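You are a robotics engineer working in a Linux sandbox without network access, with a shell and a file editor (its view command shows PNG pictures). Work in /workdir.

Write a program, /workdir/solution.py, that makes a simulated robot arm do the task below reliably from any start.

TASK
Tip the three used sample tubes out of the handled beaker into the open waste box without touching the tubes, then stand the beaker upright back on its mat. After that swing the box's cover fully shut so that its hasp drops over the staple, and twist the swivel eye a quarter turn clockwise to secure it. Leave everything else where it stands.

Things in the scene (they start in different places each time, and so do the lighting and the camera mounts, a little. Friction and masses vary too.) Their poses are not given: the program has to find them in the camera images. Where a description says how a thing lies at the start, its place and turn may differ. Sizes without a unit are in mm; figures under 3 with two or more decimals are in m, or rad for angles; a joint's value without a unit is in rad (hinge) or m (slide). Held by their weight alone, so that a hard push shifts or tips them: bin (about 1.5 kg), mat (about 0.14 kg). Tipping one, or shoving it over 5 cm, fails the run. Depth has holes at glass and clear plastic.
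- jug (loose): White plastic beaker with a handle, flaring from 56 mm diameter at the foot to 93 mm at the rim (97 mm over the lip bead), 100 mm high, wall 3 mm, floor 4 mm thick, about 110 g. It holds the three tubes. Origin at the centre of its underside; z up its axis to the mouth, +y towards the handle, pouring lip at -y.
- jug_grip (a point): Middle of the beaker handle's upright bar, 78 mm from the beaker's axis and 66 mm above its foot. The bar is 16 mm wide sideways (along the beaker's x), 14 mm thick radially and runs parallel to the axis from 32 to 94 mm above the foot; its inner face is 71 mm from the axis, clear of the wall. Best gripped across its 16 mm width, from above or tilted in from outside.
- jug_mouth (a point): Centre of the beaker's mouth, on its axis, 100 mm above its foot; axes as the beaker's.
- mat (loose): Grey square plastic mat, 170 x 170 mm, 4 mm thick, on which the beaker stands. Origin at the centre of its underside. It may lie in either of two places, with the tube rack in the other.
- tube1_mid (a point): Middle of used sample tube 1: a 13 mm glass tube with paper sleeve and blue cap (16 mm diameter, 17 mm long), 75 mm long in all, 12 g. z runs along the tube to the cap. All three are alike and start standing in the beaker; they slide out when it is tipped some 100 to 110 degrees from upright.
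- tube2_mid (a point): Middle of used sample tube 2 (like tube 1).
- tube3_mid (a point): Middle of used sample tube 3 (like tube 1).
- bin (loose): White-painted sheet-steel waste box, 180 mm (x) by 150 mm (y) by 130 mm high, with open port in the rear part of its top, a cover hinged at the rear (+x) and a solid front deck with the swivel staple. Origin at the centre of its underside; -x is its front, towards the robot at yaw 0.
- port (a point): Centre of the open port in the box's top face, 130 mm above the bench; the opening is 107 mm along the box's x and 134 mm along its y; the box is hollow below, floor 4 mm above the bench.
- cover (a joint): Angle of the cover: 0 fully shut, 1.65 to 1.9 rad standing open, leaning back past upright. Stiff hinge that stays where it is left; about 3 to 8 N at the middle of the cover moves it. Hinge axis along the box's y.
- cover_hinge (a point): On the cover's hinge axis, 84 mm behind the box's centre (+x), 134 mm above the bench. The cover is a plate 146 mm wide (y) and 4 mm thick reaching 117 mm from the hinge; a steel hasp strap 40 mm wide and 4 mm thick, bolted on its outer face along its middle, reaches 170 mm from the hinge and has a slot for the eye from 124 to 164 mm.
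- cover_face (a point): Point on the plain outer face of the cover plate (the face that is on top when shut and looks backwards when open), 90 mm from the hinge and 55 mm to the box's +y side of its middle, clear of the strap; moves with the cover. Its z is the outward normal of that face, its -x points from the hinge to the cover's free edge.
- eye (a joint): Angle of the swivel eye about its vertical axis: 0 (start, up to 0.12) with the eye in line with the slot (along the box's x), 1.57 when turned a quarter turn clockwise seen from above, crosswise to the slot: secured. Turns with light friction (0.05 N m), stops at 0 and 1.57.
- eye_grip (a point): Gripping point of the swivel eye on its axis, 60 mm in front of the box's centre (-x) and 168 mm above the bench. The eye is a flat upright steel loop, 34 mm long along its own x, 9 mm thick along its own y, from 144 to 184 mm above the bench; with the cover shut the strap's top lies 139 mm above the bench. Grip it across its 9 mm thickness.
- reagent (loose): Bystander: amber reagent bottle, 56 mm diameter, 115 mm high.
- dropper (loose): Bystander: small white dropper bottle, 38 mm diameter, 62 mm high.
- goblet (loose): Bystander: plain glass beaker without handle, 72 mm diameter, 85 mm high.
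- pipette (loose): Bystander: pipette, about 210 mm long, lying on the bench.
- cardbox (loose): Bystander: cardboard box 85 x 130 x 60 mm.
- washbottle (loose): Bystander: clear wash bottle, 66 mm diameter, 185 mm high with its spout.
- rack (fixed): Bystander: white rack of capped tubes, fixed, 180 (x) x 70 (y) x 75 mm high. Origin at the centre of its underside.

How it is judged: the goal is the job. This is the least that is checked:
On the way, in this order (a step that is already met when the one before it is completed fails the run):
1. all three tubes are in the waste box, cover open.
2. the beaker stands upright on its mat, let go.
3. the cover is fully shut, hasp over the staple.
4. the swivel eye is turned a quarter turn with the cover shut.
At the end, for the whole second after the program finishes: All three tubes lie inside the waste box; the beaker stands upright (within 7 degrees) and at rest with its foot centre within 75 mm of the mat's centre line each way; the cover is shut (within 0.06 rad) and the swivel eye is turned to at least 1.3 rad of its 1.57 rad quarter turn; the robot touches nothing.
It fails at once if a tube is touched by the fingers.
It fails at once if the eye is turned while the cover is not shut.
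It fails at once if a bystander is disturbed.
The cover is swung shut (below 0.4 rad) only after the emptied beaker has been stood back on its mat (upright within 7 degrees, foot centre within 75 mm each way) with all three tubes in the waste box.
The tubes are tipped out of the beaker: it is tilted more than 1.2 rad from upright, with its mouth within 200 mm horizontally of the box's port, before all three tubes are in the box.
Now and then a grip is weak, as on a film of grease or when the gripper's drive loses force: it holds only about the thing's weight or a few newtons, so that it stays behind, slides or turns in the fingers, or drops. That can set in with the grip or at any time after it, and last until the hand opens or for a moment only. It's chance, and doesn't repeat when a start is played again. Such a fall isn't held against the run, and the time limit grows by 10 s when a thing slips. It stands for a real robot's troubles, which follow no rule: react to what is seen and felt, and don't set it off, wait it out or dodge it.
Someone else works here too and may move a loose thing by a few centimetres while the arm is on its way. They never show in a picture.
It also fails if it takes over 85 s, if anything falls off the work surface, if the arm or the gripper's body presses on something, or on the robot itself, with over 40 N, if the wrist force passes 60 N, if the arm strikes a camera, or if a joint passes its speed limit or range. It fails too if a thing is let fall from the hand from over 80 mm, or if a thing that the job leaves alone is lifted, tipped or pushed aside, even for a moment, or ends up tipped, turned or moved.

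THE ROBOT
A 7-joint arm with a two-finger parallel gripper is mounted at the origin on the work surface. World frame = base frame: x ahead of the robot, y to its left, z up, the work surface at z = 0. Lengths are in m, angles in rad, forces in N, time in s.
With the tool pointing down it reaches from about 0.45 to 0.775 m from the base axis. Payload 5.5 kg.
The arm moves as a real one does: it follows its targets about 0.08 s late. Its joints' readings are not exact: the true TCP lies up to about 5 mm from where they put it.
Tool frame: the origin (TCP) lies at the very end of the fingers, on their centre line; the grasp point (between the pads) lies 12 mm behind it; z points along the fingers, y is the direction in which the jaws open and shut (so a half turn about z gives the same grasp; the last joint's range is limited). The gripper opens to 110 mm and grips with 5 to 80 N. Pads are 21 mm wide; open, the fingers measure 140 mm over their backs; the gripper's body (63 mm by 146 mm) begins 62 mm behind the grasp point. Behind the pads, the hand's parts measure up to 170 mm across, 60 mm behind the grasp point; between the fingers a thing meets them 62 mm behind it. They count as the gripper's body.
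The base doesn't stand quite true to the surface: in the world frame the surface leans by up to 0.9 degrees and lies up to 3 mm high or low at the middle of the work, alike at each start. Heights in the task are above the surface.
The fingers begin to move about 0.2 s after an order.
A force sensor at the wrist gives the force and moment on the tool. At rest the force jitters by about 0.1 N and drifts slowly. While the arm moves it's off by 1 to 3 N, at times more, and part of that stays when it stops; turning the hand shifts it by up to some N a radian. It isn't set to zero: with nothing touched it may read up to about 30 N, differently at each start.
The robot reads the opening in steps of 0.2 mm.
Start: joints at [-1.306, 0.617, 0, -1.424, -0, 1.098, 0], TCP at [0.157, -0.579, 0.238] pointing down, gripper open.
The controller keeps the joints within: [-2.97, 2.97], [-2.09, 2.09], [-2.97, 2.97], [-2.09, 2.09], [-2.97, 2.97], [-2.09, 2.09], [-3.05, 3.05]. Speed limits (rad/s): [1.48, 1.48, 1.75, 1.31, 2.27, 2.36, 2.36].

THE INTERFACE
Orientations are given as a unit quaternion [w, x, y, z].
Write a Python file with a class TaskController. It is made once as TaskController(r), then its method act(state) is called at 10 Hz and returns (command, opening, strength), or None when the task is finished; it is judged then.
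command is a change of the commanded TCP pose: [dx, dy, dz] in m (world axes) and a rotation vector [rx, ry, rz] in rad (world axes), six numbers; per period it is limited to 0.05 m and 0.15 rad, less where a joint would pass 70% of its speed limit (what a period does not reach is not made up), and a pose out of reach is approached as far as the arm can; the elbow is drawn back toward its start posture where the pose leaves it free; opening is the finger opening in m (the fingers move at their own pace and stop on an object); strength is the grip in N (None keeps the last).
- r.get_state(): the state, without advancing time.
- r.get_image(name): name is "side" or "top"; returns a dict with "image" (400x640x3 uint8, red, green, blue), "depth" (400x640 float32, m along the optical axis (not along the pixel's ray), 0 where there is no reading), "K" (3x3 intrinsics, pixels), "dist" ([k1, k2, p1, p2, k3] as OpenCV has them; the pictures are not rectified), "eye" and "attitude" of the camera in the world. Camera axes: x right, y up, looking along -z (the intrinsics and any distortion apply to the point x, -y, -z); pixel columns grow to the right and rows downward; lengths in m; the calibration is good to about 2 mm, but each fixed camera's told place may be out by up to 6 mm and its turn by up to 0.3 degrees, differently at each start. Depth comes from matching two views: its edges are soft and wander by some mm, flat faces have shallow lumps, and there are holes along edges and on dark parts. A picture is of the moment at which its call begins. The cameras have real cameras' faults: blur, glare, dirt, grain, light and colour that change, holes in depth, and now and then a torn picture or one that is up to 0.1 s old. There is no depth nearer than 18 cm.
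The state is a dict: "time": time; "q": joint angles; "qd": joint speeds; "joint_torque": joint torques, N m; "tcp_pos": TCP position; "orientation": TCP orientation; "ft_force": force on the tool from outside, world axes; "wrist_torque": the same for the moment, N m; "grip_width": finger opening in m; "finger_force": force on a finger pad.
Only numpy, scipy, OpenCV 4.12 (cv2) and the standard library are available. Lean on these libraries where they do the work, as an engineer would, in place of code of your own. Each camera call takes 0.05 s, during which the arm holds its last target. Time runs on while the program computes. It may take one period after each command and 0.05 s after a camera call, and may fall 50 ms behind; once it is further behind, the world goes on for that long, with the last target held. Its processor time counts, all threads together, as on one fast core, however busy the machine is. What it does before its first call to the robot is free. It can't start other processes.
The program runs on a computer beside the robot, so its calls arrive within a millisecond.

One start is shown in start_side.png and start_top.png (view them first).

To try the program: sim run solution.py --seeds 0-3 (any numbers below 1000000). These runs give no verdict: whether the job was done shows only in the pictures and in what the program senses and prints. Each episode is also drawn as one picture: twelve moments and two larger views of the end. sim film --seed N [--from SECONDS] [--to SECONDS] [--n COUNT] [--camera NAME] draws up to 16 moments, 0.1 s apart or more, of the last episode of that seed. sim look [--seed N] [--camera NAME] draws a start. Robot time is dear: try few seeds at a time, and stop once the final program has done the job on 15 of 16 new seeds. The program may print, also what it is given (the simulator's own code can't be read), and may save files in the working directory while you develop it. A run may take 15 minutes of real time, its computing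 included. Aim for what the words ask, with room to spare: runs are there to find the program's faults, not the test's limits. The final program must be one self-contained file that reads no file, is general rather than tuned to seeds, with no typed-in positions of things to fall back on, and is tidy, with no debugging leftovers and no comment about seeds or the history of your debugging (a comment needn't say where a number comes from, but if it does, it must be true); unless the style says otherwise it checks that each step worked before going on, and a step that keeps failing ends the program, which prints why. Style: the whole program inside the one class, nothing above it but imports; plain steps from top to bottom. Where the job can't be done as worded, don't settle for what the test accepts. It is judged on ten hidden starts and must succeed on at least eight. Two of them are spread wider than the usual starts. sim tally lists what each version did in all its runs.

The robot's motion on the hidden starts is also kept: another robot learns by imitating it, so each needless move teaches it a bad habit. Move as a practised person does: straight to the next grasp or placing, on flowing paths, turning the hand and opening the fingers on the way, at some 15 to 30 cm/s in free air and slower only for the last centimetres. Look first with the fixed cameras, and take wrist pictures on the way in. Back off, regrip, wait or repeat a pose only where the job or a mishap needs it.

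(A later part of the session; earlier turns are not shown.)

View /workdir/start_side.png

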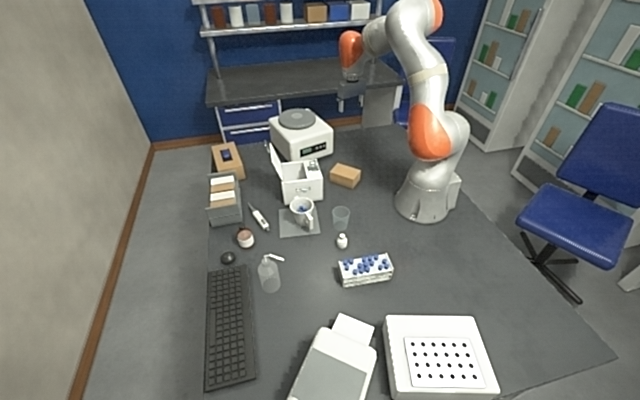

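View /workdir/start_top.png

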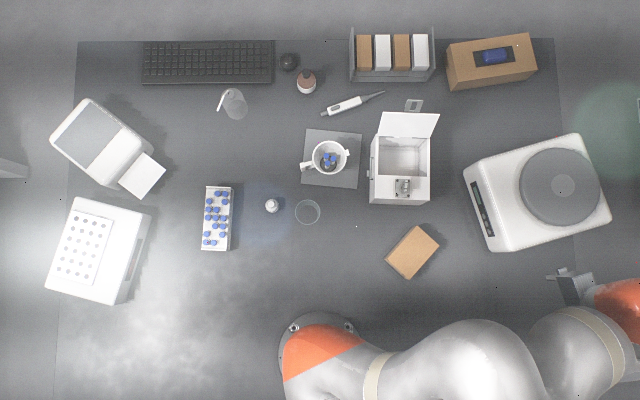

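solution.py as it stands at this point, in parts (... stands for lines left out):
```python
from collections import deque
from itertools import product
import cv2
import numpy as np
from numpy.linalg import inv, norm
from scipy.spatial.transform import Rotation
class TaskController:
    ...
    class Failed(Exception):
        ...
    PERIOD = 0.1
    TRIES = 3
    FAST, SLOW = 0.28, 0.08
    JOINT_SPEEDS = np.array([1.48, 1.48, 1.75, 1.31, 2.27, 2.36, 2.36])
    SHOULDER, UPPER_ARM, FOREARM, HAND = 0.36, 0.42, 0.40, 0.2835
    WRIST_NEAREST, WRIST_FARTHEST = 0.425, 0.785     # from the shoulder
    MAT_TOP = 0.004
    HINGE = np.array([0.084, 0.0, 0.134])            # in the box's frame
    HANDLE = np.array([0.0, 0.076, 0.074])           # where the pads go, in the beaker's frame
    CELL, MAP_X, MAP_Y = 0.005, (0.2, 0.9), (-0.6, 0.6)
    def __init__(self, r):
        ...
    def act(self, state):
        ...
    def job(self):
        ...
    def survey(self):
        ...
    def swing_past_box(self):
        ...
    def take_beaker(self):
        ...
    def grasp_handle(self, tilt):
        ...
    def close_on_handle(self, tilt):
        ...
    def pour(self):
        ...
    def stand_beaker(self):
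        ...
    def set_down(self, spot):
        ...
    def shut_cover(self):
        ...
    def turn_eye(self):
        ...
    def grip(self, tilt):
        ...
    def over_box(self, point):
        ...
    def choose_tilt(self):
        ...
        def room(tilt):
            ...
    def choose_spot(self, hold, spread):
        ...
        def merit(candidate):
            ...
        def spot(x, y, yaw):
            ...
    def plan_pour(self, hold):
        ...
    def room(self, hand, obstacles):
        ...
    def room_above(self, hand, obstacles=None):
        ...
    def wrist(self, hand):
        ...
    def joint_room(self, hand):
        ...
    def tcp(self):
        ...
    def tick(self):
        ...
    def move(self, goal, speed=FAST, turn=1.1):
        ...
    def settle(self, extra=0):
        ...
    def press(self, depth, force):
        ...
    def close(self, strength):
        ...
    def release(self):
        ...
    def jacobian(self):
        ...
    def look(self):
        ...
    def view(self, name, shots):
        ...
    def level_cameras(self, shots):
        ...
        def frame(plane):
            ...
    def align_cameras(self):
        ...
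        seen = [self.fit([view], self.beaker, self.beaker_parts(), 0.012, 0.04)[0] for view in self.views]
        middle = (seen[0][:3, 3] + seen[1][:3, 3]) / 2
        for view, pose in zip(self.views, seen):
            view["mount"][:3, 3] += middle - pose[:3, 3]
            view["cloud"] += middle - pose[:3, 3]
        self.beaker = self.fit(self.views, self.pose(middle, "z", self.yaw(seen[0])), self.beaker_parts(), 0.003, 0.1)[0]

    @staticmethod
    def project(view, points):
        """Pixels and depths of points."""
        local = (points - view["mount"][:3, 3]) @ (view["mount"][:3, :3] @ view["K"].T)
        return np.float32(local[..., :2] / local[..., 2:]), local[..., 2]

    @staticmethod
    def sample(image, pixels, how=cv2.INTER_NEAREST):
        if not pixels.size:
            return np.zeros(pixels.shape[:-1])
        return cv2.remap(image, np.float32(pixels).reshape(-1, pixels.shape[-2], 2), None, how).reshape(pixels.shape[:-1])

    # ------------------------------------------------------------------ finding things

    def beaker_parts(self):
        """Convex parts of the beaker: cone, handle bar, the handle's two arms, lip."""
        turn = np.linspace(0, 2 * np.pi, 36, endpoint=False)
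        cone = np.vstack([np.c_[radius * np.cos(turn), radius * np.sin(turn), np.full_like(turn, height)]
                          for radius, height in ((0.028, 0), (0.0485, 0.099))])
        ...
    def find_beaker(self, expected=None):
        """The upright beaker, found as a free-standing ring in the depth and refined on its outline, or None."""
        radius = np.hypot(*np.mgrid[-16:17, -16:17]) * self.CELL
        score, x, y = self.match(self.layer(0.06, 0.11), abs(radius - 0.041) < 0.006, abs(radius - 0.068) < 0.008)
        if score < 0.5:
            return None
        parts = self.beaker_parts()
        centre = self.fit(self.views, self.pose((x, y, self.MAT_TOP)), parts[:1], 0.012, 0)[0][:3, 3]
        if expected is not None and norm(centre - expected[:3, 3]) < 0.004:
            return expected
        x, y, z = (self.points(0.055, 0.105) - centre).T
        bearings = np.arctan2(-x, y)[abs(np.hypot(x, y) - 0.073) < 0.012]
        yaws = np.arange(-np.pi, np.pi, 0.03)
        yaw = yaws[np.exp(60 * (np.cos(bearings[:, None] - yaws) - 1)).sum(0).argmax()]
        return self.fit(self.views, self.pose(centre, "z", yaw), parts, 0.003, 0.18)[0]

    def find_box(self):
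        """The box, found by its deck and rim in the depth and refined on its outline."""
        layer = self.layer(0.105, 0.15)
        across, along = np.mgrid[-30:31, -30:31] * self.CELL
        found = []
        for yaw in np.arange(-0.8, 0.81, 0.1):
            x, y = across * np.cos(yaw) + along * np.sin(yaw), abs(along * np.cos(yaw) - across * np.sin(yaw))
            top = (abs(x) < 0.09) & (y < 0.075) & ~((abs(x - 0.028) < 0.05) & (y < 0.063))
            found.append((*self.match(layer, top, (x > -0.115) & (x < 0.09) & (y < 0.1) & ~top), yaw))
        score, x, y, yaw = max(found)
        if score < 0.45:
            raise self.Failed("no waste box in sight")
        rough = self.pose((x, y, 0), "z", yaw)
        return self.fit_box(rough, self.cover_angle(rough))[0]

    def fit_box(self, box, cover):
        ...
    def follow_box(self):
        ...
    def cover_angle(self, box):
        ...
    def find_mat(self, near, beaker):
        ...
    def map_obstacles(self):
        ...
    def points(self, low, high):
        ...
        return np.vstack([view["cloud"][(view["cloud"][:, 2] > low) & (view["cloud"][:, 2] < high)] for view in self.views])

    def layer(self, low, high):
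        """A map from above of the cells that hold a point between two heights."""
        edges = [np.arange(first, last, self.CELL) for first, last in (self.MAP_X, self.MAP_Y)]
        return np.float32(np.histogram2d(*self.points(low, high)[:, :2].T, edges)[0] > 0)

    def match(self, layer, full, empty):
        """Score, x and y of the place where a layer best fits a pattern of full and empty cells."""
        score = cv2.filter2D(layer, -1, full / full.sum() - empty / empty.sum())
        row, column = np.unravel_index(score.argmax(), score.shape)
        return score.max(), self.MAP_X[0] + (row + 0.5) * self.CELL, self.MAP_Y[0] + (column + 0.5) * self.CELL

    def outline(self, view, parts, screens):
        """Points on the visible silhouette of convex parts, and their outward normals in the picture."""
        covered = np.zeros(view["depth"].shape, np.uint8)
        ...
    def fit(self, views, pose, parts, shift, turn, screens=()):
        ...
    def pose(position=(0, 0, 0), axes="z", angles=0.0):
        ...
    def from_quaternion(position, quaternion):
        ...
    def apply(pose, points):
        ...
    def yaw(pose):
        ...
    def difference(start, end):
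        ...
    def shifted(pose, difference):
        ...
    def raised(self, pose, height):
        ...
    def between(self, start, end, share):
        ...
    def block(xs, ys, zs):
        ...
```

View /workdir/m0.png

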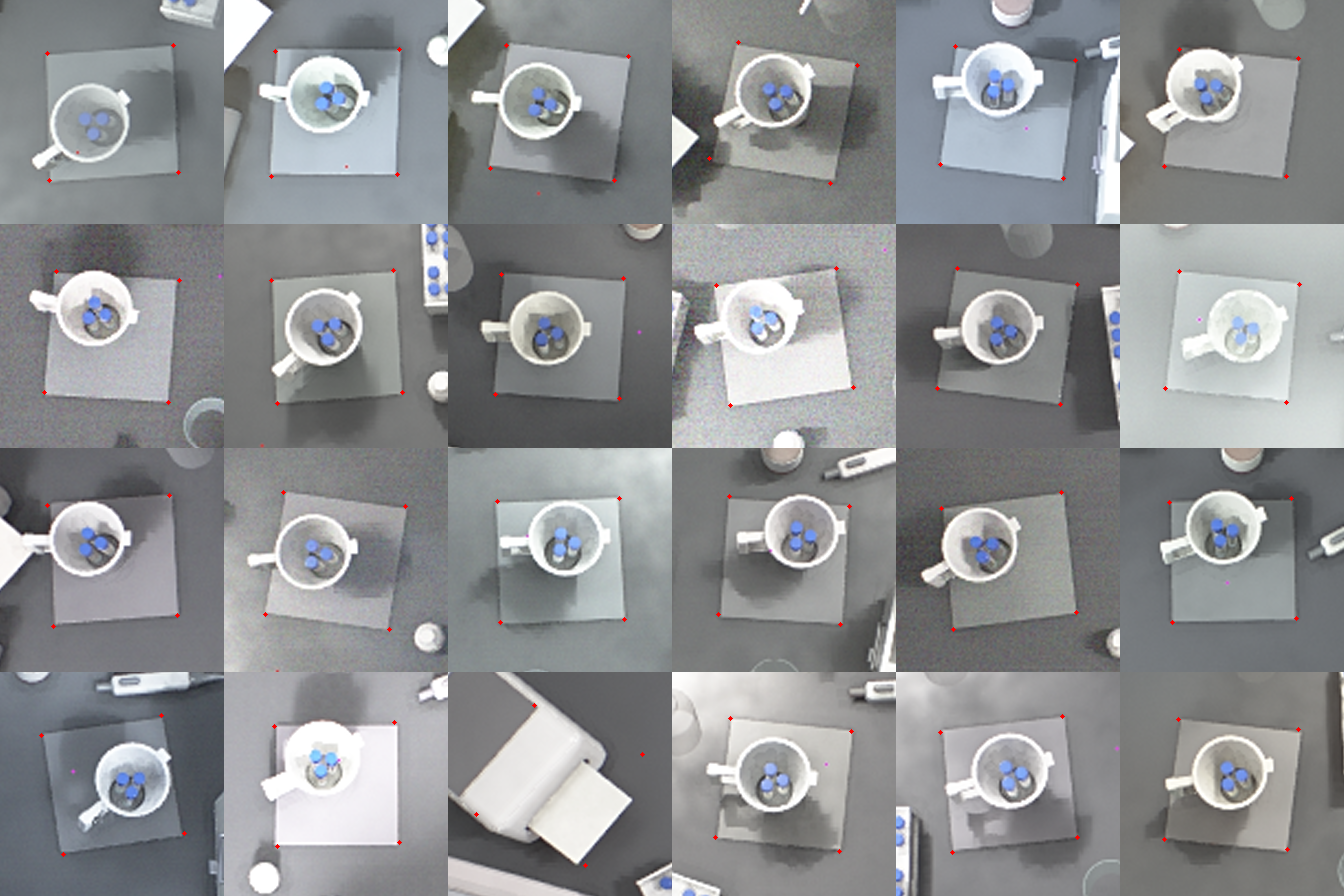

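```bash
cd /workdir; python3 - <<'E'
s=open('solution.py').read()
s=s.replace("""        score, x, y = self.match(self.layer(0.06, 0.11), abs(radius - 0.041) < 0.006, abs(radius - 0.068) < 0.008)
""","""        ring = self.coverage(self.layer(0.06, 0.11), abs(radius - 0.041) < 0.006)
        score, x, y = self.peak(ring - self.coverage(self.layer(0.06, 0.16), abs(radius - 0.068) < 0.008))
""")
s=s.replace("""            found.append((*self.match(layer, top, (x > -0.115) & (x < 0.09) & (y < 0.1) & ~top), yaw))
""","""            gaps = (x > -0.115) & (x < 0.09) & (y < 0.1) & ~top
            found.append((*self.peak(self.coverage(layer, top) - self.coverage(layer, gaps)), yaw))
""")
s=s.replace('''    def match(self, layer, full, empty):
        """Score, x and y of the place where a layer best fits a pattern of full and empty cells."""
        score = cv2.filter2D(layer, -1, full / full.sum() - empty / empty.sum())
''','''    @staticmethod
    def coverage(layer, pattern):
        """The share of a pattern that the layer fills, with the pattern centred on each cell."""
        return cv2.filter2D(layer, -1, pattern / pattern.sum())

    def peak(self, score):
        """The value, x and y of a map's highest cell."""
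''')
open('solution.py','w').write(s)
E
cat > wrap.py <<'E'

import pickle, time as _t, traceback
Base=TaskController
class TaskController(Base):
    def __init__(s,r):
        super().__init__(r); s.log=[]; s.looks=[]; s.name='runs/r_%d.pkl'%_t.time_ns(); s.f=open(s.name,'wb'); s.lastv=None
    def act(s,st):
        t=_t.process_time()
        try: out=super().act(st)
        except Exception: print(traceback.format_exc()); out=None
        dt=_t.process_time()-t
        g=s.steps;ph=[]
        while g is not None and hasattr(g,'gi_code'): ph.append(g.gi_code.co_name); g=g.gi_yieldfrom
        e=dict(st,ph='/'.join(ph[1:-1]),cpu=dt,**{k:getattr(s,k,None) for k in('sent','box','beaker','mat','hold','bench','cover','opening')})
        if getattr(s,'views',None) is not s.lastv:
            s.lastv=s.views; e['views']=[dict(mount=v['mount'],K=v['K'],depth=v['depth'],colour=np.uint8(v['colour'])) for v in s.views]
        pickle.dump(e,s.f); s.f.flush()
        return out
E
cat > go.sh <<'E'
#!/bin/bash
# go.sh first last [extra wrapper]
cd /workdir; mkdir -p runs; rm -f runs/r_*; cat solution.py wrap.py $3 > dev.py; sim run dev.py --seeds $1-$2
i=$1; for f in $(ls runs/r_*); do mv $f runs/s$i.pkl; i=$((i+1)); done
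E
chmod +x go.sh
cat > L.py <<'E'
import pickle,sys,numpy as np
from solution import *
np.set_printoptions(precision=2,suppress=True,linewidth=220,floatmode='fixed')
T=TaskController
def load(i):
    f=open(f'runs/s{i}.pkl','rb');L=[]
    try:
        while 1:L.append(pickle.load(f))
    except Exception: return L
def tcp(e): return inv(e['bench'])@T.from_quaternion(e['tcp_pos'],e['orientation'])
if __name__=='__main__':
    L=load(sys.argv[1]);a,b,n=map(float,sys.argv[2:5])
    f=lambda v,s:' '.join(s%x for x in v)
    for e in L[::int(n)]:
        if a<=e['time']<=b:
            p=tcp(e);d=T.difference(p,e['sent'])
            print('%5.2f'%e['time'],f(p[:3,3]*1e3,'%4.0f'),'|e %4.1f %3.0f'%(norm(d[:3])*1e3,norm(d[3:])*1e3),'|F',f(e['ft_force']-L[0]['ft_force'],'%5.1f'),'|M',f(e['wrist_torque']-L[0]['wrist_torque'],'%5.2f'),'|w %.1f %.0f'%(e['grip_width']*1e3,e['finger_force']),'|q',f(e['q'][[2,3,5,6]],'%.2f'),e['ph'][-34:])
E
./go.sh 0 0; python3 L.py 0 0 90 2
```

```text
seed 0: ran (31.0 s, 0.2 s of it while the program computed)
  peaks (forces smoothed over 0.04 s; joint_speed as a share of its limit): {'wrist_N': 30.0, 'joint_speed': 0.7}
  printed:
    Done at 29.6 s.
seed 0 drawn, picture: /workdir/pics/film_25_0.png
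1 run
 0.00  155 -579  239 |e  6.9   5 |F   0.0   0.0   0.0 |M  0.00  0.00  0.00 |w 110.5 0 |q 0.00 -1.42 1.10 0.00 swing_past_box/move
 0.70  164 -572  241 |e 30.7  22 |F  -1.8  -0.8  -0.4 |M -0.03  0.06 -0.00 |w 110.5 0 |q 0.00 -1.44 1.09 0.01 swing_past_box/move
 0.90  192 -548  248 |e 47.9  34 |F  -1.6  -1.5  -0.8 |M -0.00  0.06  0.01 |w 55.3 0 |q 0.01 -1.51 1.06 0.06 swing_past_box/move
 1.10  234 -514  258 |e 48.3  34 |F  -0.1  -0.1  -0.6 |M  0.09  0.04  0.01 |w 50.0 0 |q 0.03 -1.58 1.02 0.13 swing_past_box/move
 1.30  276 -478  268 |e 48.3  34 |F  -1.8  -0.2  -0.7 |M  0.14  0.09  0.02 |w 50.0 0 |q 0.05 -1.63 0.99 0.21 swing_past_box/move
 1.50  317 -443  278 |e 48.3  34 |F   0.1   1.2  -0.5 |M  0.20  0.10  0.02 |w 50.0 0 |q 0.06 -1.67 0.97 0.30 swing_past_box/move
 1.70  359 -408  288 |e 48.3  34 |F  -0.6   0.1  -0.7 |M  0.22  0.13  0.03 |w 50.0 0 |q 0.08 -1.68 0.96 0.40 swing_past_box/move
 1.90  401 -373  298 |e 48.3  34 |F  -0.0  -0.5  -0.6 |M  0.27  0.16  0.03 |w 50.0 0 |q 0.09 -1.68 0.95 0.50 swing_past_box/move
 2.10  442 -338  309 |e 48.4  34 |F  -1.0   0.0   0.1 |M  0.33  0.20  0.04 |w 50.0 0 |q 0.10 -1.66 0.96 0.60 swing_past_box/move
 2.30  482 -302  318 |e 37.7  32 |F   0.2   1.1   0.3 |M  0.38  0.16  0.06 |w 50.0 0 |q 0.11 -1.62 0.97 0.70 take_beaker/grasp_handle/move
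 2.50  499 -264  320 |e 38.2  34 |F  -0.1  -0.3  -1.2 |M  0.41  0.18  0.07 |w 50.0 0 |q 0.11 -1.65 0.95 0.79 take_beaker/grasp_handle/move
 2.70  491 -221  314 |e 44.1  38 |F  -0.8   0.6  -2.0 |M  0.49  0.28  0.06 |w 50.0 0 |q 0.10 -1.76 0.89 0.91 take_beaker/grasp_handle/move
 2.90  475 -173  305 |e 47.5  41 |F  -0.1  -0.9  -0.6 |M  0.54  0.33  0.06 |w 50.0 0 |q 0.10 -1.88 0.84 1.06 take_beaker/grasp_handle/move
 3.10  459 -121  296 |e 48.2  42 |F  -0.1   1.1  -0.7 |M  0.61  0.41  0.08 |w 50.0 0 |q 0.12 -1.98 0.81 1.26 take_beaker/grasp_handle/move
 3.30  451  -67  286 |e 51.0  43 |F  -0.9  -1.0  -1.9 |M  0.67  0.46  0.07 |w 50.0 0 |q 0.15 -2.04 0.82 1.48 take_beaker/grasp_handle/move
 3.50  449   -8  277 |e 53.5  43 |F   0.4   0.1  -2.6 |M  0.74  0.47  0.10 |w 50.0 0 |q 0.19 -2.05 0.86 1.71 take_beaker/grasp_handle/move
 3.70  438   51  267 |e 52.8  43 |F  -0.3  -0.9  -1.2 |M  0.81  0.51  0.12 |w 50.0 0 |q 0.22 -2.05 0.93 1.93 take_beaker/grasp_handle/move
 3.90  415  106  257 |e 48.9  43 |F  -0.1  -0.6  -3.1 |M  0.88  0.57  0.13 |w 50.0 0 |q 0.26 -2.05 1.01 2.12 take_beaker/grasp_handle/move
 4.10  385  152  248 |e 46.1  43 |F  -0.4  -1.2  -1.8 |M  0.90  0.66  0.12 |w 50.0 0 |q 0.29 -2.05 1.09 2.28 take_beaker/grasp_handle/move
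 4.30  359  197  238 |e 47.6  42 |F  -0.5  -1.4  -1.5 |M  0.96  0.70  0.11 |w 50.0 0 |q 0.30 -2.01 1.17 2.41 take_beaker/grasp_handle/move
 4.50  340  248  229 |e 49.0  42 |F  -0.4  -0.9  -2.9 |M  0.97  0.74  0.14 |w 50.0 0 |q 0.31 -1.93 1.26 2.50 take_beaker/grasp_handle/move
 4.70  323  300  219 |e 39.6  33 |F  -1.1  -1.9  -1.8 |M  1.06  0.80  0.15 |w 50.0 0 |q 0.30 -1.81 1.35 2.56 take_beaker/grasp_handle/move
 4.90  310  338  204 |e 28.1  13 |F  -0.7  -0.4  -1.4 |M  1.10  0.85  0.16 |w 50.0 0 |q 0.27 -1.72 1.40 2.59 take_beaker/grasp_handle/move
 5.10  306  351  174 |e 29.4   1 |F  -2.3   0.2  -2.9 |M  1.10  0.85  0.16 |w 50.0 0 |q 0.22 -1.68 1.38 2.61 take_beaker/grasp_handle/look
 5.40  305  351  140 |e 19.8   0 |F  -1.2  -0.2  -2.0 |M  1.05  0.79  0.15 |w 50.0 0 |q 0.17 -1.68 1.32 2.64 /grasp_handle/close_on_handle/move
 5.60  305  351  118 |e 18.9   0 |F  -1.0  -0.6  -2.1 |M  1.10  0.85  0.14 |w 50.0 0 |q 0.13 -1.68 1.27 2.65 /grasp_handle/close_on_handle/move
 5.80  305  351   97 |e 17.9   0 |F  -0.3  -1.0  -2.0 |M  1.10  0.85  0.14 |w 50.0 0 |q 0.09 -1.67 1.23 2.66 rasp_handle/close_on_handle/settle
 6.00  305  351   77 |e  7.7   0 |F  -0.1  -0.3  -2.3 |M  1.11  0.85  0.15 |w 50.0 0 |q 0.06 -1.66 1.20 2.67 rasp_handle/close_on_handle/settle
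 6.20  305  351   70 |e  0.2   0 |F  -0.6  -0.9  -2.8 |M  1.11  0.85  0.14 |w 50.0 0 |q 0.03 -1.66 1.18 2.66 grasp_handle/close_on_handle/close
 6.40  305  351   70 |e  0.0   0 |F  -0.6  -0.9  -2.5 |M  1.09  0.84  0.15 |w 24.0 0 |q 0.00 -1.66 1.17 2.65 grasp_handle/close_on_handle/close
 6.60  305  351   70 |e  0.0   0 |F  -1.2  -0.8  -1.1 |M  0.92  0.73  0.06 |w 15.7 70 |q -0.02 -1.66 1.16 2.64 /grasp_handle/close_on_handle/look
 6.90  305  351   70 |e  4.5   0 |F  -0.9  -0.8  -3.9 |M  1.39  1.06  0.15 |w 15.7 70 |q -0.04 -1.66 1.15 2.62 take_beaker/move
 7.10  305  351   76 |e 14.9   0 |F  -0.7  -0.6  -4.0 |M  1.37  1.07  0.13 |w 15.7 70 |q -0.06 -1.66 1.15 2.61 take_beaker/move
 7.30  305  351   95 |e 31.9   0 |F  -0.9  -1.2  -5.3 |M  1.40  1.07  0.14 |w 15.7 70 |q -0.08 -1.67 1.17 2.58 take_beaker/move
 7.50  306  351  134 |e 38.3  12 |F  -1.0  -0.3  -4.5 |M  1.40  1.08  0.15 |w 15.7 70 |q -0.10 -1.68 1.21 2.53 pour/move
 7.70  311  342  175 |e 36.6  52 |F  -1.5   1.1  -4.1 |M  1.39  1.04  0.16 |w 15.7 70 |q -0.12 -1.71 1.24 2.48 pour/move
 7.90  329  308  194 |e 49.3  82 |F  -1.0   2.0  -2.0 |M  1.33  0.96  0.17 |w 15.7 70 |q -0.15 -1.79 1.18 2.46 pour/move
 8.10  355  258  199 |e 49.7  84 |F  -0.3  -0.4  -3.0 |M  1.22  0.87  0.14 |w 15.7 70 |q -0.20 -1.90 1.06 2.43 pour/move
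 8.30  382  207  205 |e 49.7  84 |F   0.7  -0.8  -3.1 |M  1.10  0.78  0.13 |w 15.7 70 |q -0.24 -1.98 0.94 2.38 pour/move
 8.50  409  158  210 |e 49.9  84 |F  -0.4   0.1  -3.2 |M  1.01  0.73  0.10 |w 15.7 70 |q -0.28 -2.03 0.83 2.29 pour/move
 8.70  436  108  215 |e 50.1  83 |F  -0.1  -1.3  -2.4 |M  0.88  0.65  0.10 |w 15.7 70 |q -0.31 -2.05 0.74 2.15 pour/move
 8.90  462   57  220 |e 48.5  81 |F   0.4  -1.0  -3.0 |M  0.76  0.59  0.10 |w 15.7 70 |q -0.32 -2.04 0.67 1.96 pour/move
 9.10  487    9  225 |e 44.2  74 |F  -0.4  -0.8  -2.5 |M  0.58  0.52  0.07 |w 15.7 70 |q -0.29 -2.00 0.64 1.75 pour/move
 9.30  510  -35  229 |e 40.7  68 |F   0.2  -0.7  -2.8 |M  0.45  0.48  0.06 |w 15.7 70 |q -0.26 -1.93 0.64 1.56 pour/move
 9.50  532  -76  234 |e 41.0  69 |F  -0.1   0.2  -1.6 |M  0.34  0.46  0.05 |w 15.7 70 |q -0.22 -1.85 0.68 1.39 pour/move
 9.70  553 -117  238 |e 30.5  65 |F   1.4  -0.4  -2.0 |M  0.15  0.42  0.03 |w 15.7 70 |q -0.18 -1.75 0.74 1.27 pour/move
 9.90  567 -146  242 |e 14.4  91 |F   0.5  -0.1  -1.7 |M  0.01  0.41  0.02 |w 15.7 70 |q -0.13 -1.67 0.79 1.17 pour/move
10.10  569 -160  247 |e 10.9 123 |F   1.8   0.3  -1.1 |M -0.18  0.47  0.02 |w 15.7 70 |q -0.06 -1.63 0.85 1.05 pour/move
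10.30  567 -171  253 |e 12.0 130 |F   0.9  -0.5  -0.1 |M -0.46  0.56  0.01 |w 15.7 70 |q 0.01 -1.60 0.92 0.92 pour/move
10.50  565 -184  257 |e 13.7 135 |F   1.0  -0.6   0.9 |M -0.79  0.62  0.01 |w 15.7 70 |q 0.07 -1.56 1.01 0.81 pour/move
10.70  562 -198  261 |e 14.0 131 |F   1.9  -1.2   1.7 |M -1.09  0.70 -0.01 |w 15.7 70 |q 0.13 -1.51 1.12 0.72 pour/move
10.90  559 -214  264 |e 14.6 129 |F   1.6  -1.7   0.6 |M -1.37  0.76 -0.02 |w 15.7 70 |q 0.17 -1.46 1.23 0.67 pour/move
11.10  555 -230  265 |e 12.6 109 |F   0.6  -2.7   0.6 |M -1.62  0.83 -0.03 |w 15.7 70 |q 0.21 -1.39 1.33 0.64 pour/move
11.30  552 -243  266 |e 10.3  88 |F  -0.2  -2.6   1.8 |M -1.76  0.87 -0.03 |w 15.7 70 |q 0.25 -1.33 1.42 0.63 pour/move
11.50  550 -255  267 |e 10.2  87 |F   0.5  -2.2   0.2 |M -1.83  0.89 -0.04 |w 15.7 70 |q 0.29 -1.28 1.49 0.63 pour/move
11.70  548 -266  266 |e  8.8  75 |F  -0.0  -3.3   2.5 |M -1.96  1.00  0.08 |w 15.7 70 |q 0.32 -1.23 1.55 0.64 pour/settle
11.90  546 -275  265 |e  3.7  32 |F   0.9  -3.2   1.9 |M -1.98  0.92 -0.06 |w 15.7 70 |q 0.35 -1.18 1.60 0.66 pour/settle
12.10  545 -279  264 |e  0.3   1 |F   0.3  -3.0   1.7 |M -2.00  0.93 -0.04 |w 15.7 70 |q 0.37 -1.16 1.62 0.67 pour/settle
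12.30  545 -279  264 |e  0.1   0 |F   0.3  -2.5   2.1 |M -1.98  0.92 -0.04 |w 15.7 70 |q 0.39 -1.16 1.61 0.67 pour/look
12.60  545 -278  264 |e  7.9  66 |F   0.5  -2.6   1.9 |M -2.01  0.95 -0.05 |w 15.7 70 |q 0.40 -1.17 1.60 0.68 pour/move
12.80  547 -268  265 |e 18.0 153 |F  -0.1  -2.8   1.5 |M -1.95  0.92 -0.06 |w 15.7 70 |q 0.40 -1.22 1.54 0.67 pour/move
13.00  552 -247  266 |e 21.6 190 |F   0.9  -3.2   2.2 |M -1.73  0.84 -0.04 |w 15.7 70 |q 0.38 -1.31 1.40 0.67 pour/move
13.20  557 -223  265 |e 16.7 154 |F   0.6  -0.6   2.5 |M -1.43  0.75 -0.02 |w 15.7 70 |q 0.35 -1.42 1.25 0.70 pour/move
13.40  560 -205  262 |e 13.8 136 |F   1.1  -0.6   0.9 |M -1.17  0.70 -0.01 |w 15.7 70 |q 0.31 -1.49 1.12 0.76 pour/move
13.60  564 -189  258 |e 17.0 182 |F   0.5  -1.3  -0.9 |M -0.94  0.63 -0.02 |w 15.7 70 |q 0.27 -1.55 1.01 0.85 pour/move
13.80  567 -171  251 |e 14.2 167 |F   0.2  -1.7   0.9 |M -0.47  0.52  0.02 |w 15.7 70 |q 0.19 -1.60 0.89 1.01 pour/move
14.00  569 -155  244 |e 23.2 101 |F   1.2   0.3   0.3 |M -0.11  0.39  0.02 |w 15.7 70 |q 0.10 -1.64 0.81 1.20 stand_beaker/move
14.20  561 -128  239 |e 42.6  68 |F   1.3  -0.2  -1.3 |M  0.10  0.35  0.04 |w 15.7 70 |q 0.04 -1.71 0.77 1.36 stand_beaker/move
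14.40  541  -82  234 |e 47.2  70 |F   1.6  -1.6  -1.8 |M  0.31  0.38  0.05 |w 15.7 70 |q -0.01 -1.80 0.73 1.53 stand_beaker/move
14.60  519  -33  229 |e 44.8  67 |F   0.6   0.5  -1.8 |M  0.46  0.38  0.07 |w 15.7 70 |q -0.05 -1.87 0.72 1.74 stand_beaker/move
14.80  498   14  224 |e 43.6  66 |F   0.5  -0.1  -1.1 |M  0.61  0.38  0.07 |w 15.7 70 |q -0.08 -1.91 0.75 1.94 stand_beaker/move
15.00  477   60  220 |e 45.5  68 |F   0.0  -1.0  -3.0 |M  0.75  0.37  0.08 |w 15.7 70 |q -0.09 -1.93 0.82 2.12 stand_beaker/move
15.20  456  108  215 |e 47.7  71 |F   1.1  -1.0  -2.8 |M  0.87  0.37  0.09 |w 15.7 70 |q -0.08 -1.91 0.90 2.27 stand_beaker/move
15.40  434  158  210 |e 48.3  72 |F   0.8  -1.0  -1.8 |M  1.03  0.39  0.11 |w 15.7 70 |q -0.06 -1.87 1.01 2.39 stand_beaker/move
15.60  411  208  205 |e 48.4  72 |F   1.6  -1.4  -2.7 |M  1.16  0.39  0.12 |w 15.7 70 |q -0.04 -1.79 1.13 2.47 stand_beaker/move
15.80  389  259  199 |e 48.4  72 |F   1.0  -0.0  -3.0 |M  1.29  0.42  0.12 |w 15.7 70 |q -0.03 -1.69 1.25 2.52 stand_beaker/move
16.00  367  308  194 |e 36.4  53 |F  -0.2  -0.3  -2.5 |M  1.43  0.46  0.11 |w 15.7 70 |q -0.03 -1.57 1.38 2.55 stand_beaker/move
16.20  351  343  182 |e 28.1  18 |F  -0.5  -0.5  -3.7 |M  1.51  0.49  0.11 |w 15.7 70 |q -0.03 -1.46 1.46 2.56 stand_beaker/move
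16.40  347  353  150 |e 33.1   1 |F  -1.4  -1.3  -2.3 |M  1.52  0.47  0.12 |w 15.7 70 |q -0.05 -1.43 1.44 2.57 stand_beaker/look
16.70  347  353  113 |e 16.7   0 |F  -0.5  -0.3  -2.5 |M  1.45  0.45  0.13 |w 15.7 70 |q -0.06 -1.42 1.39 2.59 stand_beaker/set_down/move
16.90  346  353   95 |e  8.0   0 |F   0.9  -1.3  -4.3 |M  1.55  0.47  0.13 |w 15.7 70 |q -0.08 -1.42 1.37 2.60 stand_beaker/set_down/move
17.10  347  353   86 |e  8.6   0 |F   0.6  -0.9  -3.0 |M  1.51  0.47  0.12 |w 15.7 70 |q -0.09 -1.41 1.35 2.60 stand_beaker/set_down/move
17.30  347  353   76 |e  5.3   0 |F  -0.4  -1.0  -4.0 |M  1.52  0.47  0.13 |w 15.7 70 |q -0.11 -1.41 1.34 2.60 stand_beaker/set_down/settle
17.50  347  353   71 |e  0.9   0 |F  -0.1  -1.5  -4.1 |M  1.52  0.48  0.12 |w 15.7 70 |q -0.12 -1.41 1.33 2.59 stand_beaker/set_down/release
17.70  347  353   70 |e  0.0   0 |F  -0.5  -1.1  -2.4 |M  1.28  0.42  0.09 |w 15.7 70 |q -0.13 -1.40 1.32 2.59 stand_beaker/set_down/release
17.90  346  353   71 |e 14.5   0 |F   0.1  -0.8  -3.8 |M  1.30  0.41  0.12 |w 44.1 0 |q -0.14 -1.41 1.32 2.58 stand_beaker/move
18.10  346  353   90 |e 33.4   0 |F  -0.8  -1.4  -3.3 |M  1.29  0.41  0.12 |w 45.0 0 |q -0.15 -1.41 1.34 2.56 stand_beaker/move
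18.30  347  353  129 |e 37.7   0 |F   1.1  -1.2  -2.0 |M  1.26  0.38  0.14 |w 45.0 0 |q -0.16 -1.43 1.39 2.53 stand_beaker/move
18.55  347  353  172 |e 23.5  12 |F  -0.9  -1.0  -3.4 |M  1.32  0.42  0.10 |w 45.0 0 |q -0.18 -1.43 1.45 2.50 shut_cover/move
18.80  352  345  196 |e 29.5  55 |F  -0.6   1.3  -1.2 |M  1.28  0.41  0.12 |w 45.0 0 |q -0.19 -1.46 1.45 2.45 shut_cover/move
19.00  371  315  204 |e 46.4  89 |F  -1.1  -1.0  -3.0 |M  1.24  0.47  0.11 |w 2.3 0 |q -0.20 -1.54 1.37 2.37 shut_cover/move
19.20  400  270  210 |e 48.4  94 |F  -1.5  -0.7  -0.9 |M  1.12  0.45  0.12 |w 0.5 0 |q -0.21 -1.66 1.24 2.24 shut_cover/move
19.40  430  223  216 |e 48.7  95 |F  -0.8  -1.1  -4.1 |M  1.02  0.47  0.10 |w 0.5 0 |q -0.22 -1.74 1.12 2.07 shut_cover/move
19.60  460  176  222 |e 48.8  94 |F  -0.4   0.2  -3.2 |M  0.92  0.47  0.10 |w 0.5 0 |q -0.22 -1.80 1.01 1.88 shut_cover/move
19.80  490  130  227 |e 48.9  94 |F  -2.4   0.1  -2.2 |M  0.82  0.47  0.09 |w 0.5 0 |q -0.21 -1.81 0.92 1.65 shut_cover/move
20.00  520   83  233 |e 48.3  93 |F  -1.3  -0.1  -2.4 |M  0.73  0.46  0.07 |w 0.5 0 |q -0.19 -1.80 0.86 1.38 shut_cover/move
20.20  549   37  239 |e 46.1  89 |F  -2.5  -1.0  -0.7 |M  0.59  0.44  0.06 |w 0.5 0 |q -0.15 -1.74 0.84 1.10 shut_cover/move
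20.40  578   -7  245 |e 44.8  87 |F  -2.5  -0.3  -0.5 |M  0.49  0.41  0.07 |w 0.5 0 |q -0.10 -1.65 0.86 0.84 shut_cover/move
20.60  605  -50  250 |e 46.4  91 |F  -1.5  -0.7  -1.2 |M  0.39  0.36  0.06 |w 0.5 0 |q -0.06 -1.54 0.92 0.59 shut_cover/move
20.80  634  -95  256 |e 45.5  89 |F  -3.6  -1.6  -0.3 |M  0.29  0.32  0.06 |w 0.5 0 |q -0.01 -1.38 1.02 0.37 shut_cover/move
21.00  660 -136  261 |e 40.5  80 |F  -3.9  -1.8  -0.5 |M  0.20  0.24  0.04 |w 0.5 0 |q 0.02 -1.20 1.14 0.20 shut_cover/move
21.20  682 -170  265 |e 32.7  65 |F  -2.9  -1.9   0.8 |M  0.11  0.21  0.04 |w 0.5 0 |q 0.05 -1.02 1.26 0.07 shut_cover/move
21.40  697 -196  268 |e 27.4  34 |F  -2.8  -0.2  -0.4 |M  0.08  0.14  0.03 |w 0.5 0 |q 0.06 -0.86 1.37 -0.01 shut_cover/move
21.60  700 -221  268 |e 33.4  13 |F  -2.8  -0.5   0.0 |M  0.08  0.12  0.04 |w 0.5 0 |q 0.06 -0.78 1.42 -0.07 shut_cover/move
21.80  694 -254  266 |e 36.6  11 |F  -3.5  -0.7   0.1 |M  0.08  0.15  0.04 |w 0.5 0 |q 0.05 -0.75 1.43 -0.12 shut_cover/move
22.00  686 -288  263 |e 24.2  12 |F  -3.8  -1.5   0.5 |M  0.00  0.14  0.03 |w 0.5 0 |q 0.05 -0.72 1.44 -0.16 shut_cover/move
22.20  672 -306  262 |e 15.5  12 |F  -3.5  -1.8  -0.9 |M  0.01  0.14  0.03 |w 0.5 0 |q 0.04 -0.76 1.42 -0.20 shut_cover/move
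22.40  652 -306  262 |e 13.8  12 |F  -2.0  -1.3   2.0 |M -0.05 -0.13  0.07 |w 0.5 1 |q 0.04 -0.87 1.37 -0.21 shut_cover/move
22.60  634 -302  261 |e 14.0  12 |F  -2.2  -1.9   3.1 |M -0.13 -0.29  0.07 |w 0.5 1 |q 0.04 -0.97 1.32 -0.21 shut_cover/move
22.80  614 -298  258 |e 16.8  12 |F  -1.5  -1.7   2.4 |M -0.10 -0.21  0.07 |w 0.5 1 |q 0.03 -1.07 1.27 -0.22 shut_cover/move
23.00  593 -294  251 |e 16.8  12 |F  -3.5  -2.2   2.9 |M -0.13 -0.04  0.06 |w 0.5 1 |q 0.03 -1.17 1.22 -0.23 shut_cover/move
23.20  574 -290  240 |e 16.7  12 |F  -4.3  -1.4   2.7 |M -0.07  0.10  0.03 |w 0.5 1 |q 0.03 -1.26 1.16 -0.23 shut_cover/move
23.40  557 -286  226 |e 16.7  12 |F  -3.5  -1.7   2.5 |M -0.04  0.15  0.04 |w 0.5 1 |q 0.02 -1.34 1.11 -0.24 shut_cover/move
23.60  544 -283  210 |e 19.4  12 |F  -3.1  -1.7   2.0 |M -0.01  0.21  0.04 |w 0.5 1 |q 0.02 -1.40 1.06 -0.25 shut_cover/move
23.80  533 -281  187 |e 23.4  12 |F  -3.5  -0.5   2.0 |M  0.05  0.33  0.03 |w 0.5 1 |q 0.02 -1.46 0.99 -0.25 shut_cover/press
24.00  525 -280  162 |e 13.9  12 |F  -3.7  -2.7   0.7 |M -0.17  0.08  0.05 |w 0.5 1 |q 0.02 -1.50 0.93 -0.26 shut_cover/press
24.20  523 -279  148 |e  6.0  11 |F  -3.1  -1.3   0.0 |M  0.06  0.05  0.03 |w 0.5 0 |q 0.01 -1.51 0.90 -0.26 shut_cover/press
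24.40  523 -279  146 |e  5.9  11 |F  -4.1  -1.1   0.9 |M  0.12  0.28  0.03 |w 0.5 0 |q 0.01 -1.51 0.90 -0.26 shut_cover/press
24.60  523 -279  144 |e  0.0   0 |F -10.1   2.3  22.3 |M  0.66  1.40  0.02 |w 0.5 11 |q 0.01 -1.51 0.90 -0.26 shut_cover/look
24.90  520 -274  144 |e  8.9  11 |F  -4.4  -0.6  -0.8 |M  0.10  0.22  0.04 |w 0.5 0 |q 0.01 -1.54 0.88 -0.25 turn_eye/move
25.10  520 -274  152 |e 11.0  11 |F  -3.8  -1.0  -0.6 |M  0.08  0.18  0.04 |w 26.0 0 |q 0.01 -1.53 0.89 -0.25 turn_eye/settle
25.30  520 -274  161 |e  6.3  12 |F  -3.8  -1.4   0.4 |M  0.07  0.17  0.03 |w 39.8 0 |q 0.01 -1.53 0.91 -0.25 turn_eye/settle
25.50  520 -274  163 |e  4.9  10 |F  -3.5  -1.1  -0.1 |M  0.06  0.17  0.04 |w 40.0 0 |q 0.00 -1.53 0.91 -0.25 turn_eye/move
25.70  517 -274  163 |e  7.7   9 |F  -3.7  -1.5   0.4 |M  0.06  0.14  0.04 |w 40.0 0 |q 0.00 -1.54 0.91 -0.25 turn_eye/move
25.90  505 -273  161 |e 12.3  13 |F  -3.2  -1.1  -0.5 |M  0.07  0.14  0.04 |w 40.0 0 |q -0.00 -1.58 0.89 -0.24 turn_eye/move
26.10  489 -271  159 |e  7.5   9 |F  -3.5  -1.5   0.7 |M  0.06  0.17  0.03 |w 40.0 0 |q -0.01 -1.62 0.87 -0.24 turn_eye/settle
26.30  479 -270  158 |e  5.0  10 |F  -3.7  -0.9  -0.7 |M  0.06  0.17  0.03 |w 40.0 0 |q -0.01 -1.65 0.86 -0.24 turn_eye/close
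26.50  478 -270  157 |e  5.8  12 |F  -3.7  -1.2  -0.1 |M  0.05  0.15  0.03 |w 40.0 0 |q -0.01 -1.66 0.85 -0.23 turn_eye/close
26.70  478 -270  157 |e  5.8  12 |F  -3.9  -1.2   0.3 |M  0.02  0.22  0.07 |w 8.8 30 |q -0.01 -1.66 0.85 -0.23 turn_eye/close
26.90  478 -270  157 |e  5.9  62 |F  -3.6   0.5   0.3 |M  0.38  0.08  0.08 |w 8.8 30 |q -0.01 -1.66 0.85 -0.23 turn_eye/move
27.10  478 -269  157 |e  6.0 154 |F  -1.5   2.1   1.3 |M  0.65 -0.05  0.10 |w 8.8 30 |q -0.03 -1.66 0.85 -0.14 turn_eye/move
27.30  478 -269  157 |e  5.9 177 |F  -0.6   2.0   0.9 |M  0.67 -0.29  0.10 |w 8.8 30 |q -0.08 -1.66 0.86 0.02 turn_eye/move
27.50  478 -270  158 |e  5.8 177 |F   0.5   3.0   3.0 |M  0.63 -0.54  0.08 |w 8.8 30 |q -0.12 -1.66 0.86 0.21 turn_eye/move
27.70  478 -270  158 |e  5.8 177 |F   1.5   2.0   1.8 |M  0.54 -0.76  0.08 |w 8.8 30 |q -0.16 -1.65 0.86 0.40 turn_eye/move
27.90  478 -270  158 |e  5.7 177 |F   3.5   0.7   1.9 |M  0.44 -0.96  0.07 |w 8.8 30 |q -0.20 -1.65 0.87 0.59 turn_eye/move
28.10  478 -270  158 |e  5.6 177 |F   4.3   0.7   2.5 |M  0.30 -1.09  0.07 |w 8.8 30 |q -0.24 -1.65 0.87 0.78 turn_eye/move
28.30  478 -270  158 |e  5.6 107 |F   4.1   0.5   2.5 |M  0.14 -1.19  0.06 |w 8.8 30 |q -0.27 -1.65 0.88 0.96 turn_eye/settle
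28.50  478 -270  158 |e  5.5  16 |F   4.1  -1.4   2.0 |M -0.05 -1.19  0.06 |w 8.8 30 |q -0.28 -1.65 0.88 1.08 turn_eye/release
28.70  478 -270  158 |e  5.5  11 |F   4.9  -0.8   1.6 |M -0.02 -1.20  0.06 |w 8.8 30 |q -0.27 -1.65 0.88 1.11 turn_eye/release
28.90  477 -270  159 |e 13.6  12 |F   1.4  -0.7  -0.7 |M -0.04 -0.07 -0.02 |w 43.6 0 |q -0.25 -1.65 0.88 1.12 turn_eye/move
29.10  477 -270  174 |e 28.2  12 |F   2.3  -0.2  -0.4 |M -0.05 -0.07  0.00 |w 45.0 0 |q -0.24 -1.64 0.91 1.13 turn_eye/move
29.30  478 -270  204 |e 20.2  11 |F   0.4  -1.0   1.4 |M -0.04 -0.07 -0.01 |w 45.0 0 |q -0.23 -1.62 0.97 1.15 turn_eye/settle
29.50  478 -270  224 |e  7.0  11 |F   0.9   0.1   0.6 |M -0.06 -0.07 -0.00 |w 45.0 0 |q -0.22 -1.60 1.01 1.16 turn_eye/look
```

View /workdir/pics/film_25_0.png

```bash
cd /workdir; cat > V.py <<'E'
from L import *
L=load(sys.argv[1]);tiles=[]
a,b=(map(float,sys.argv[2:4]) if len(sys.argv)>2 else (0,200))
for e in L:
    if 'views' in e and a<=e['time']<=b:
        t,s=e['views']
        m=np.hstack([cv2.resize(t['colour'][60:280,160:480,::-1],None,fx=1.7,fy=1.7,interpolation=cv2.INTER_CUBIC),cv2.resize(s['colour'][100:300,210:410,::-1],(374,374),interpolation=cv2.INTER_CUBIC)])
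        cv2.putText(m,'%.1f %s'%(e['time'],e['ph']),(5,20),0,.6,(0,0,255),2);tiles.append(m)
if len(tiles)%2: tiles.append(tiles[0]*0)
cv2.imwrite('m0.png',np.vstack([np.hstack(tiles[i:i+2]) for i in range(0,len(tiles),2)]))
E
python3 V.py 0 1 100; sim film --seed 0 --from 10.3 --to 12.5 --n 12
```

View /workdir/m0.png

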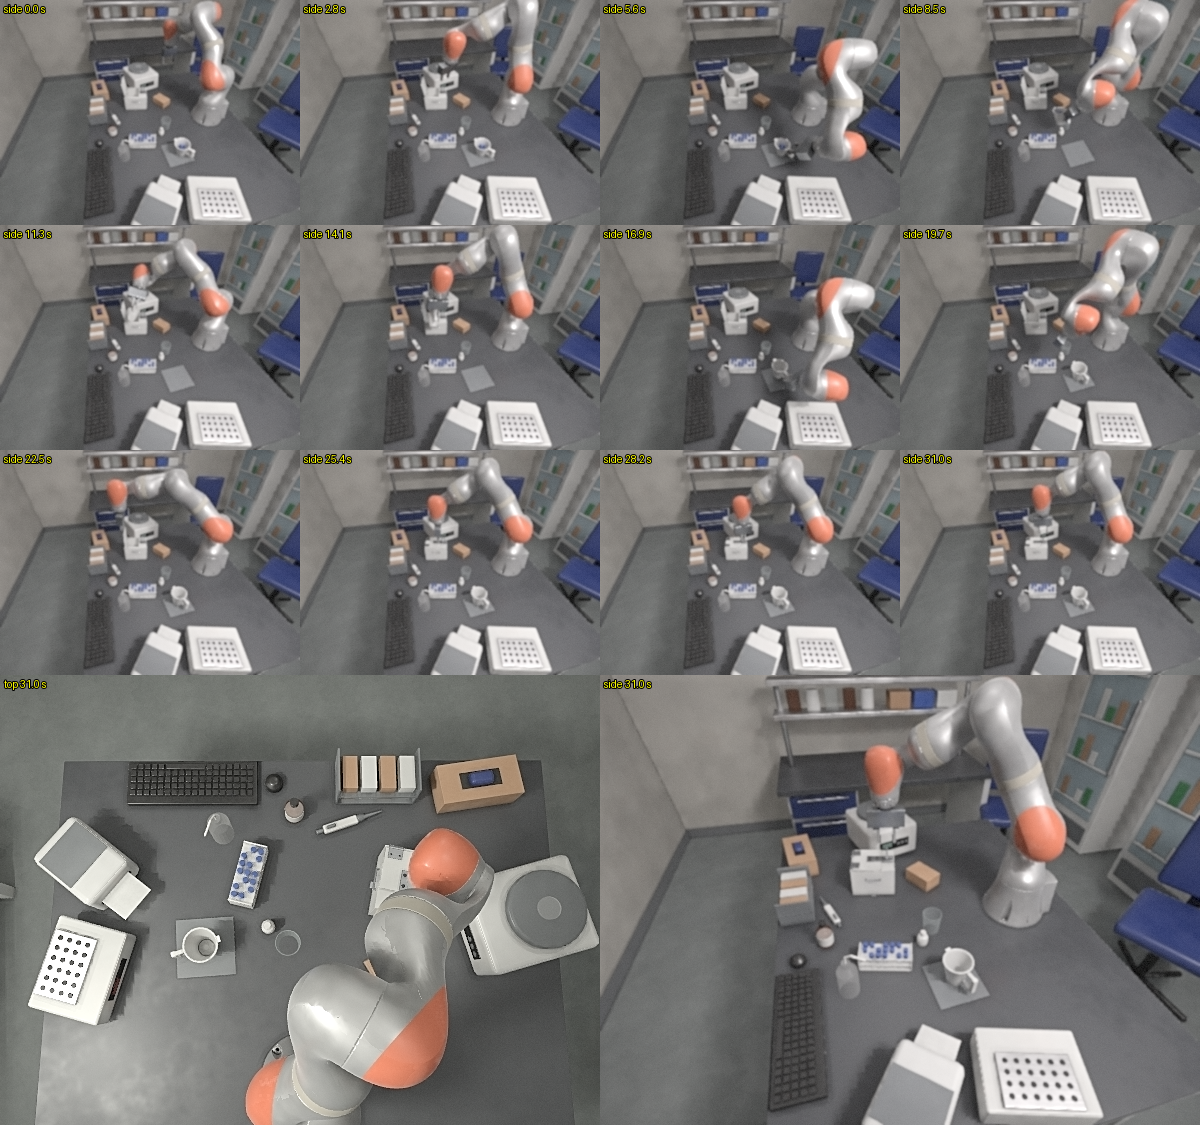

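```text
picture: /workdir/pics/part_0_0.png
```

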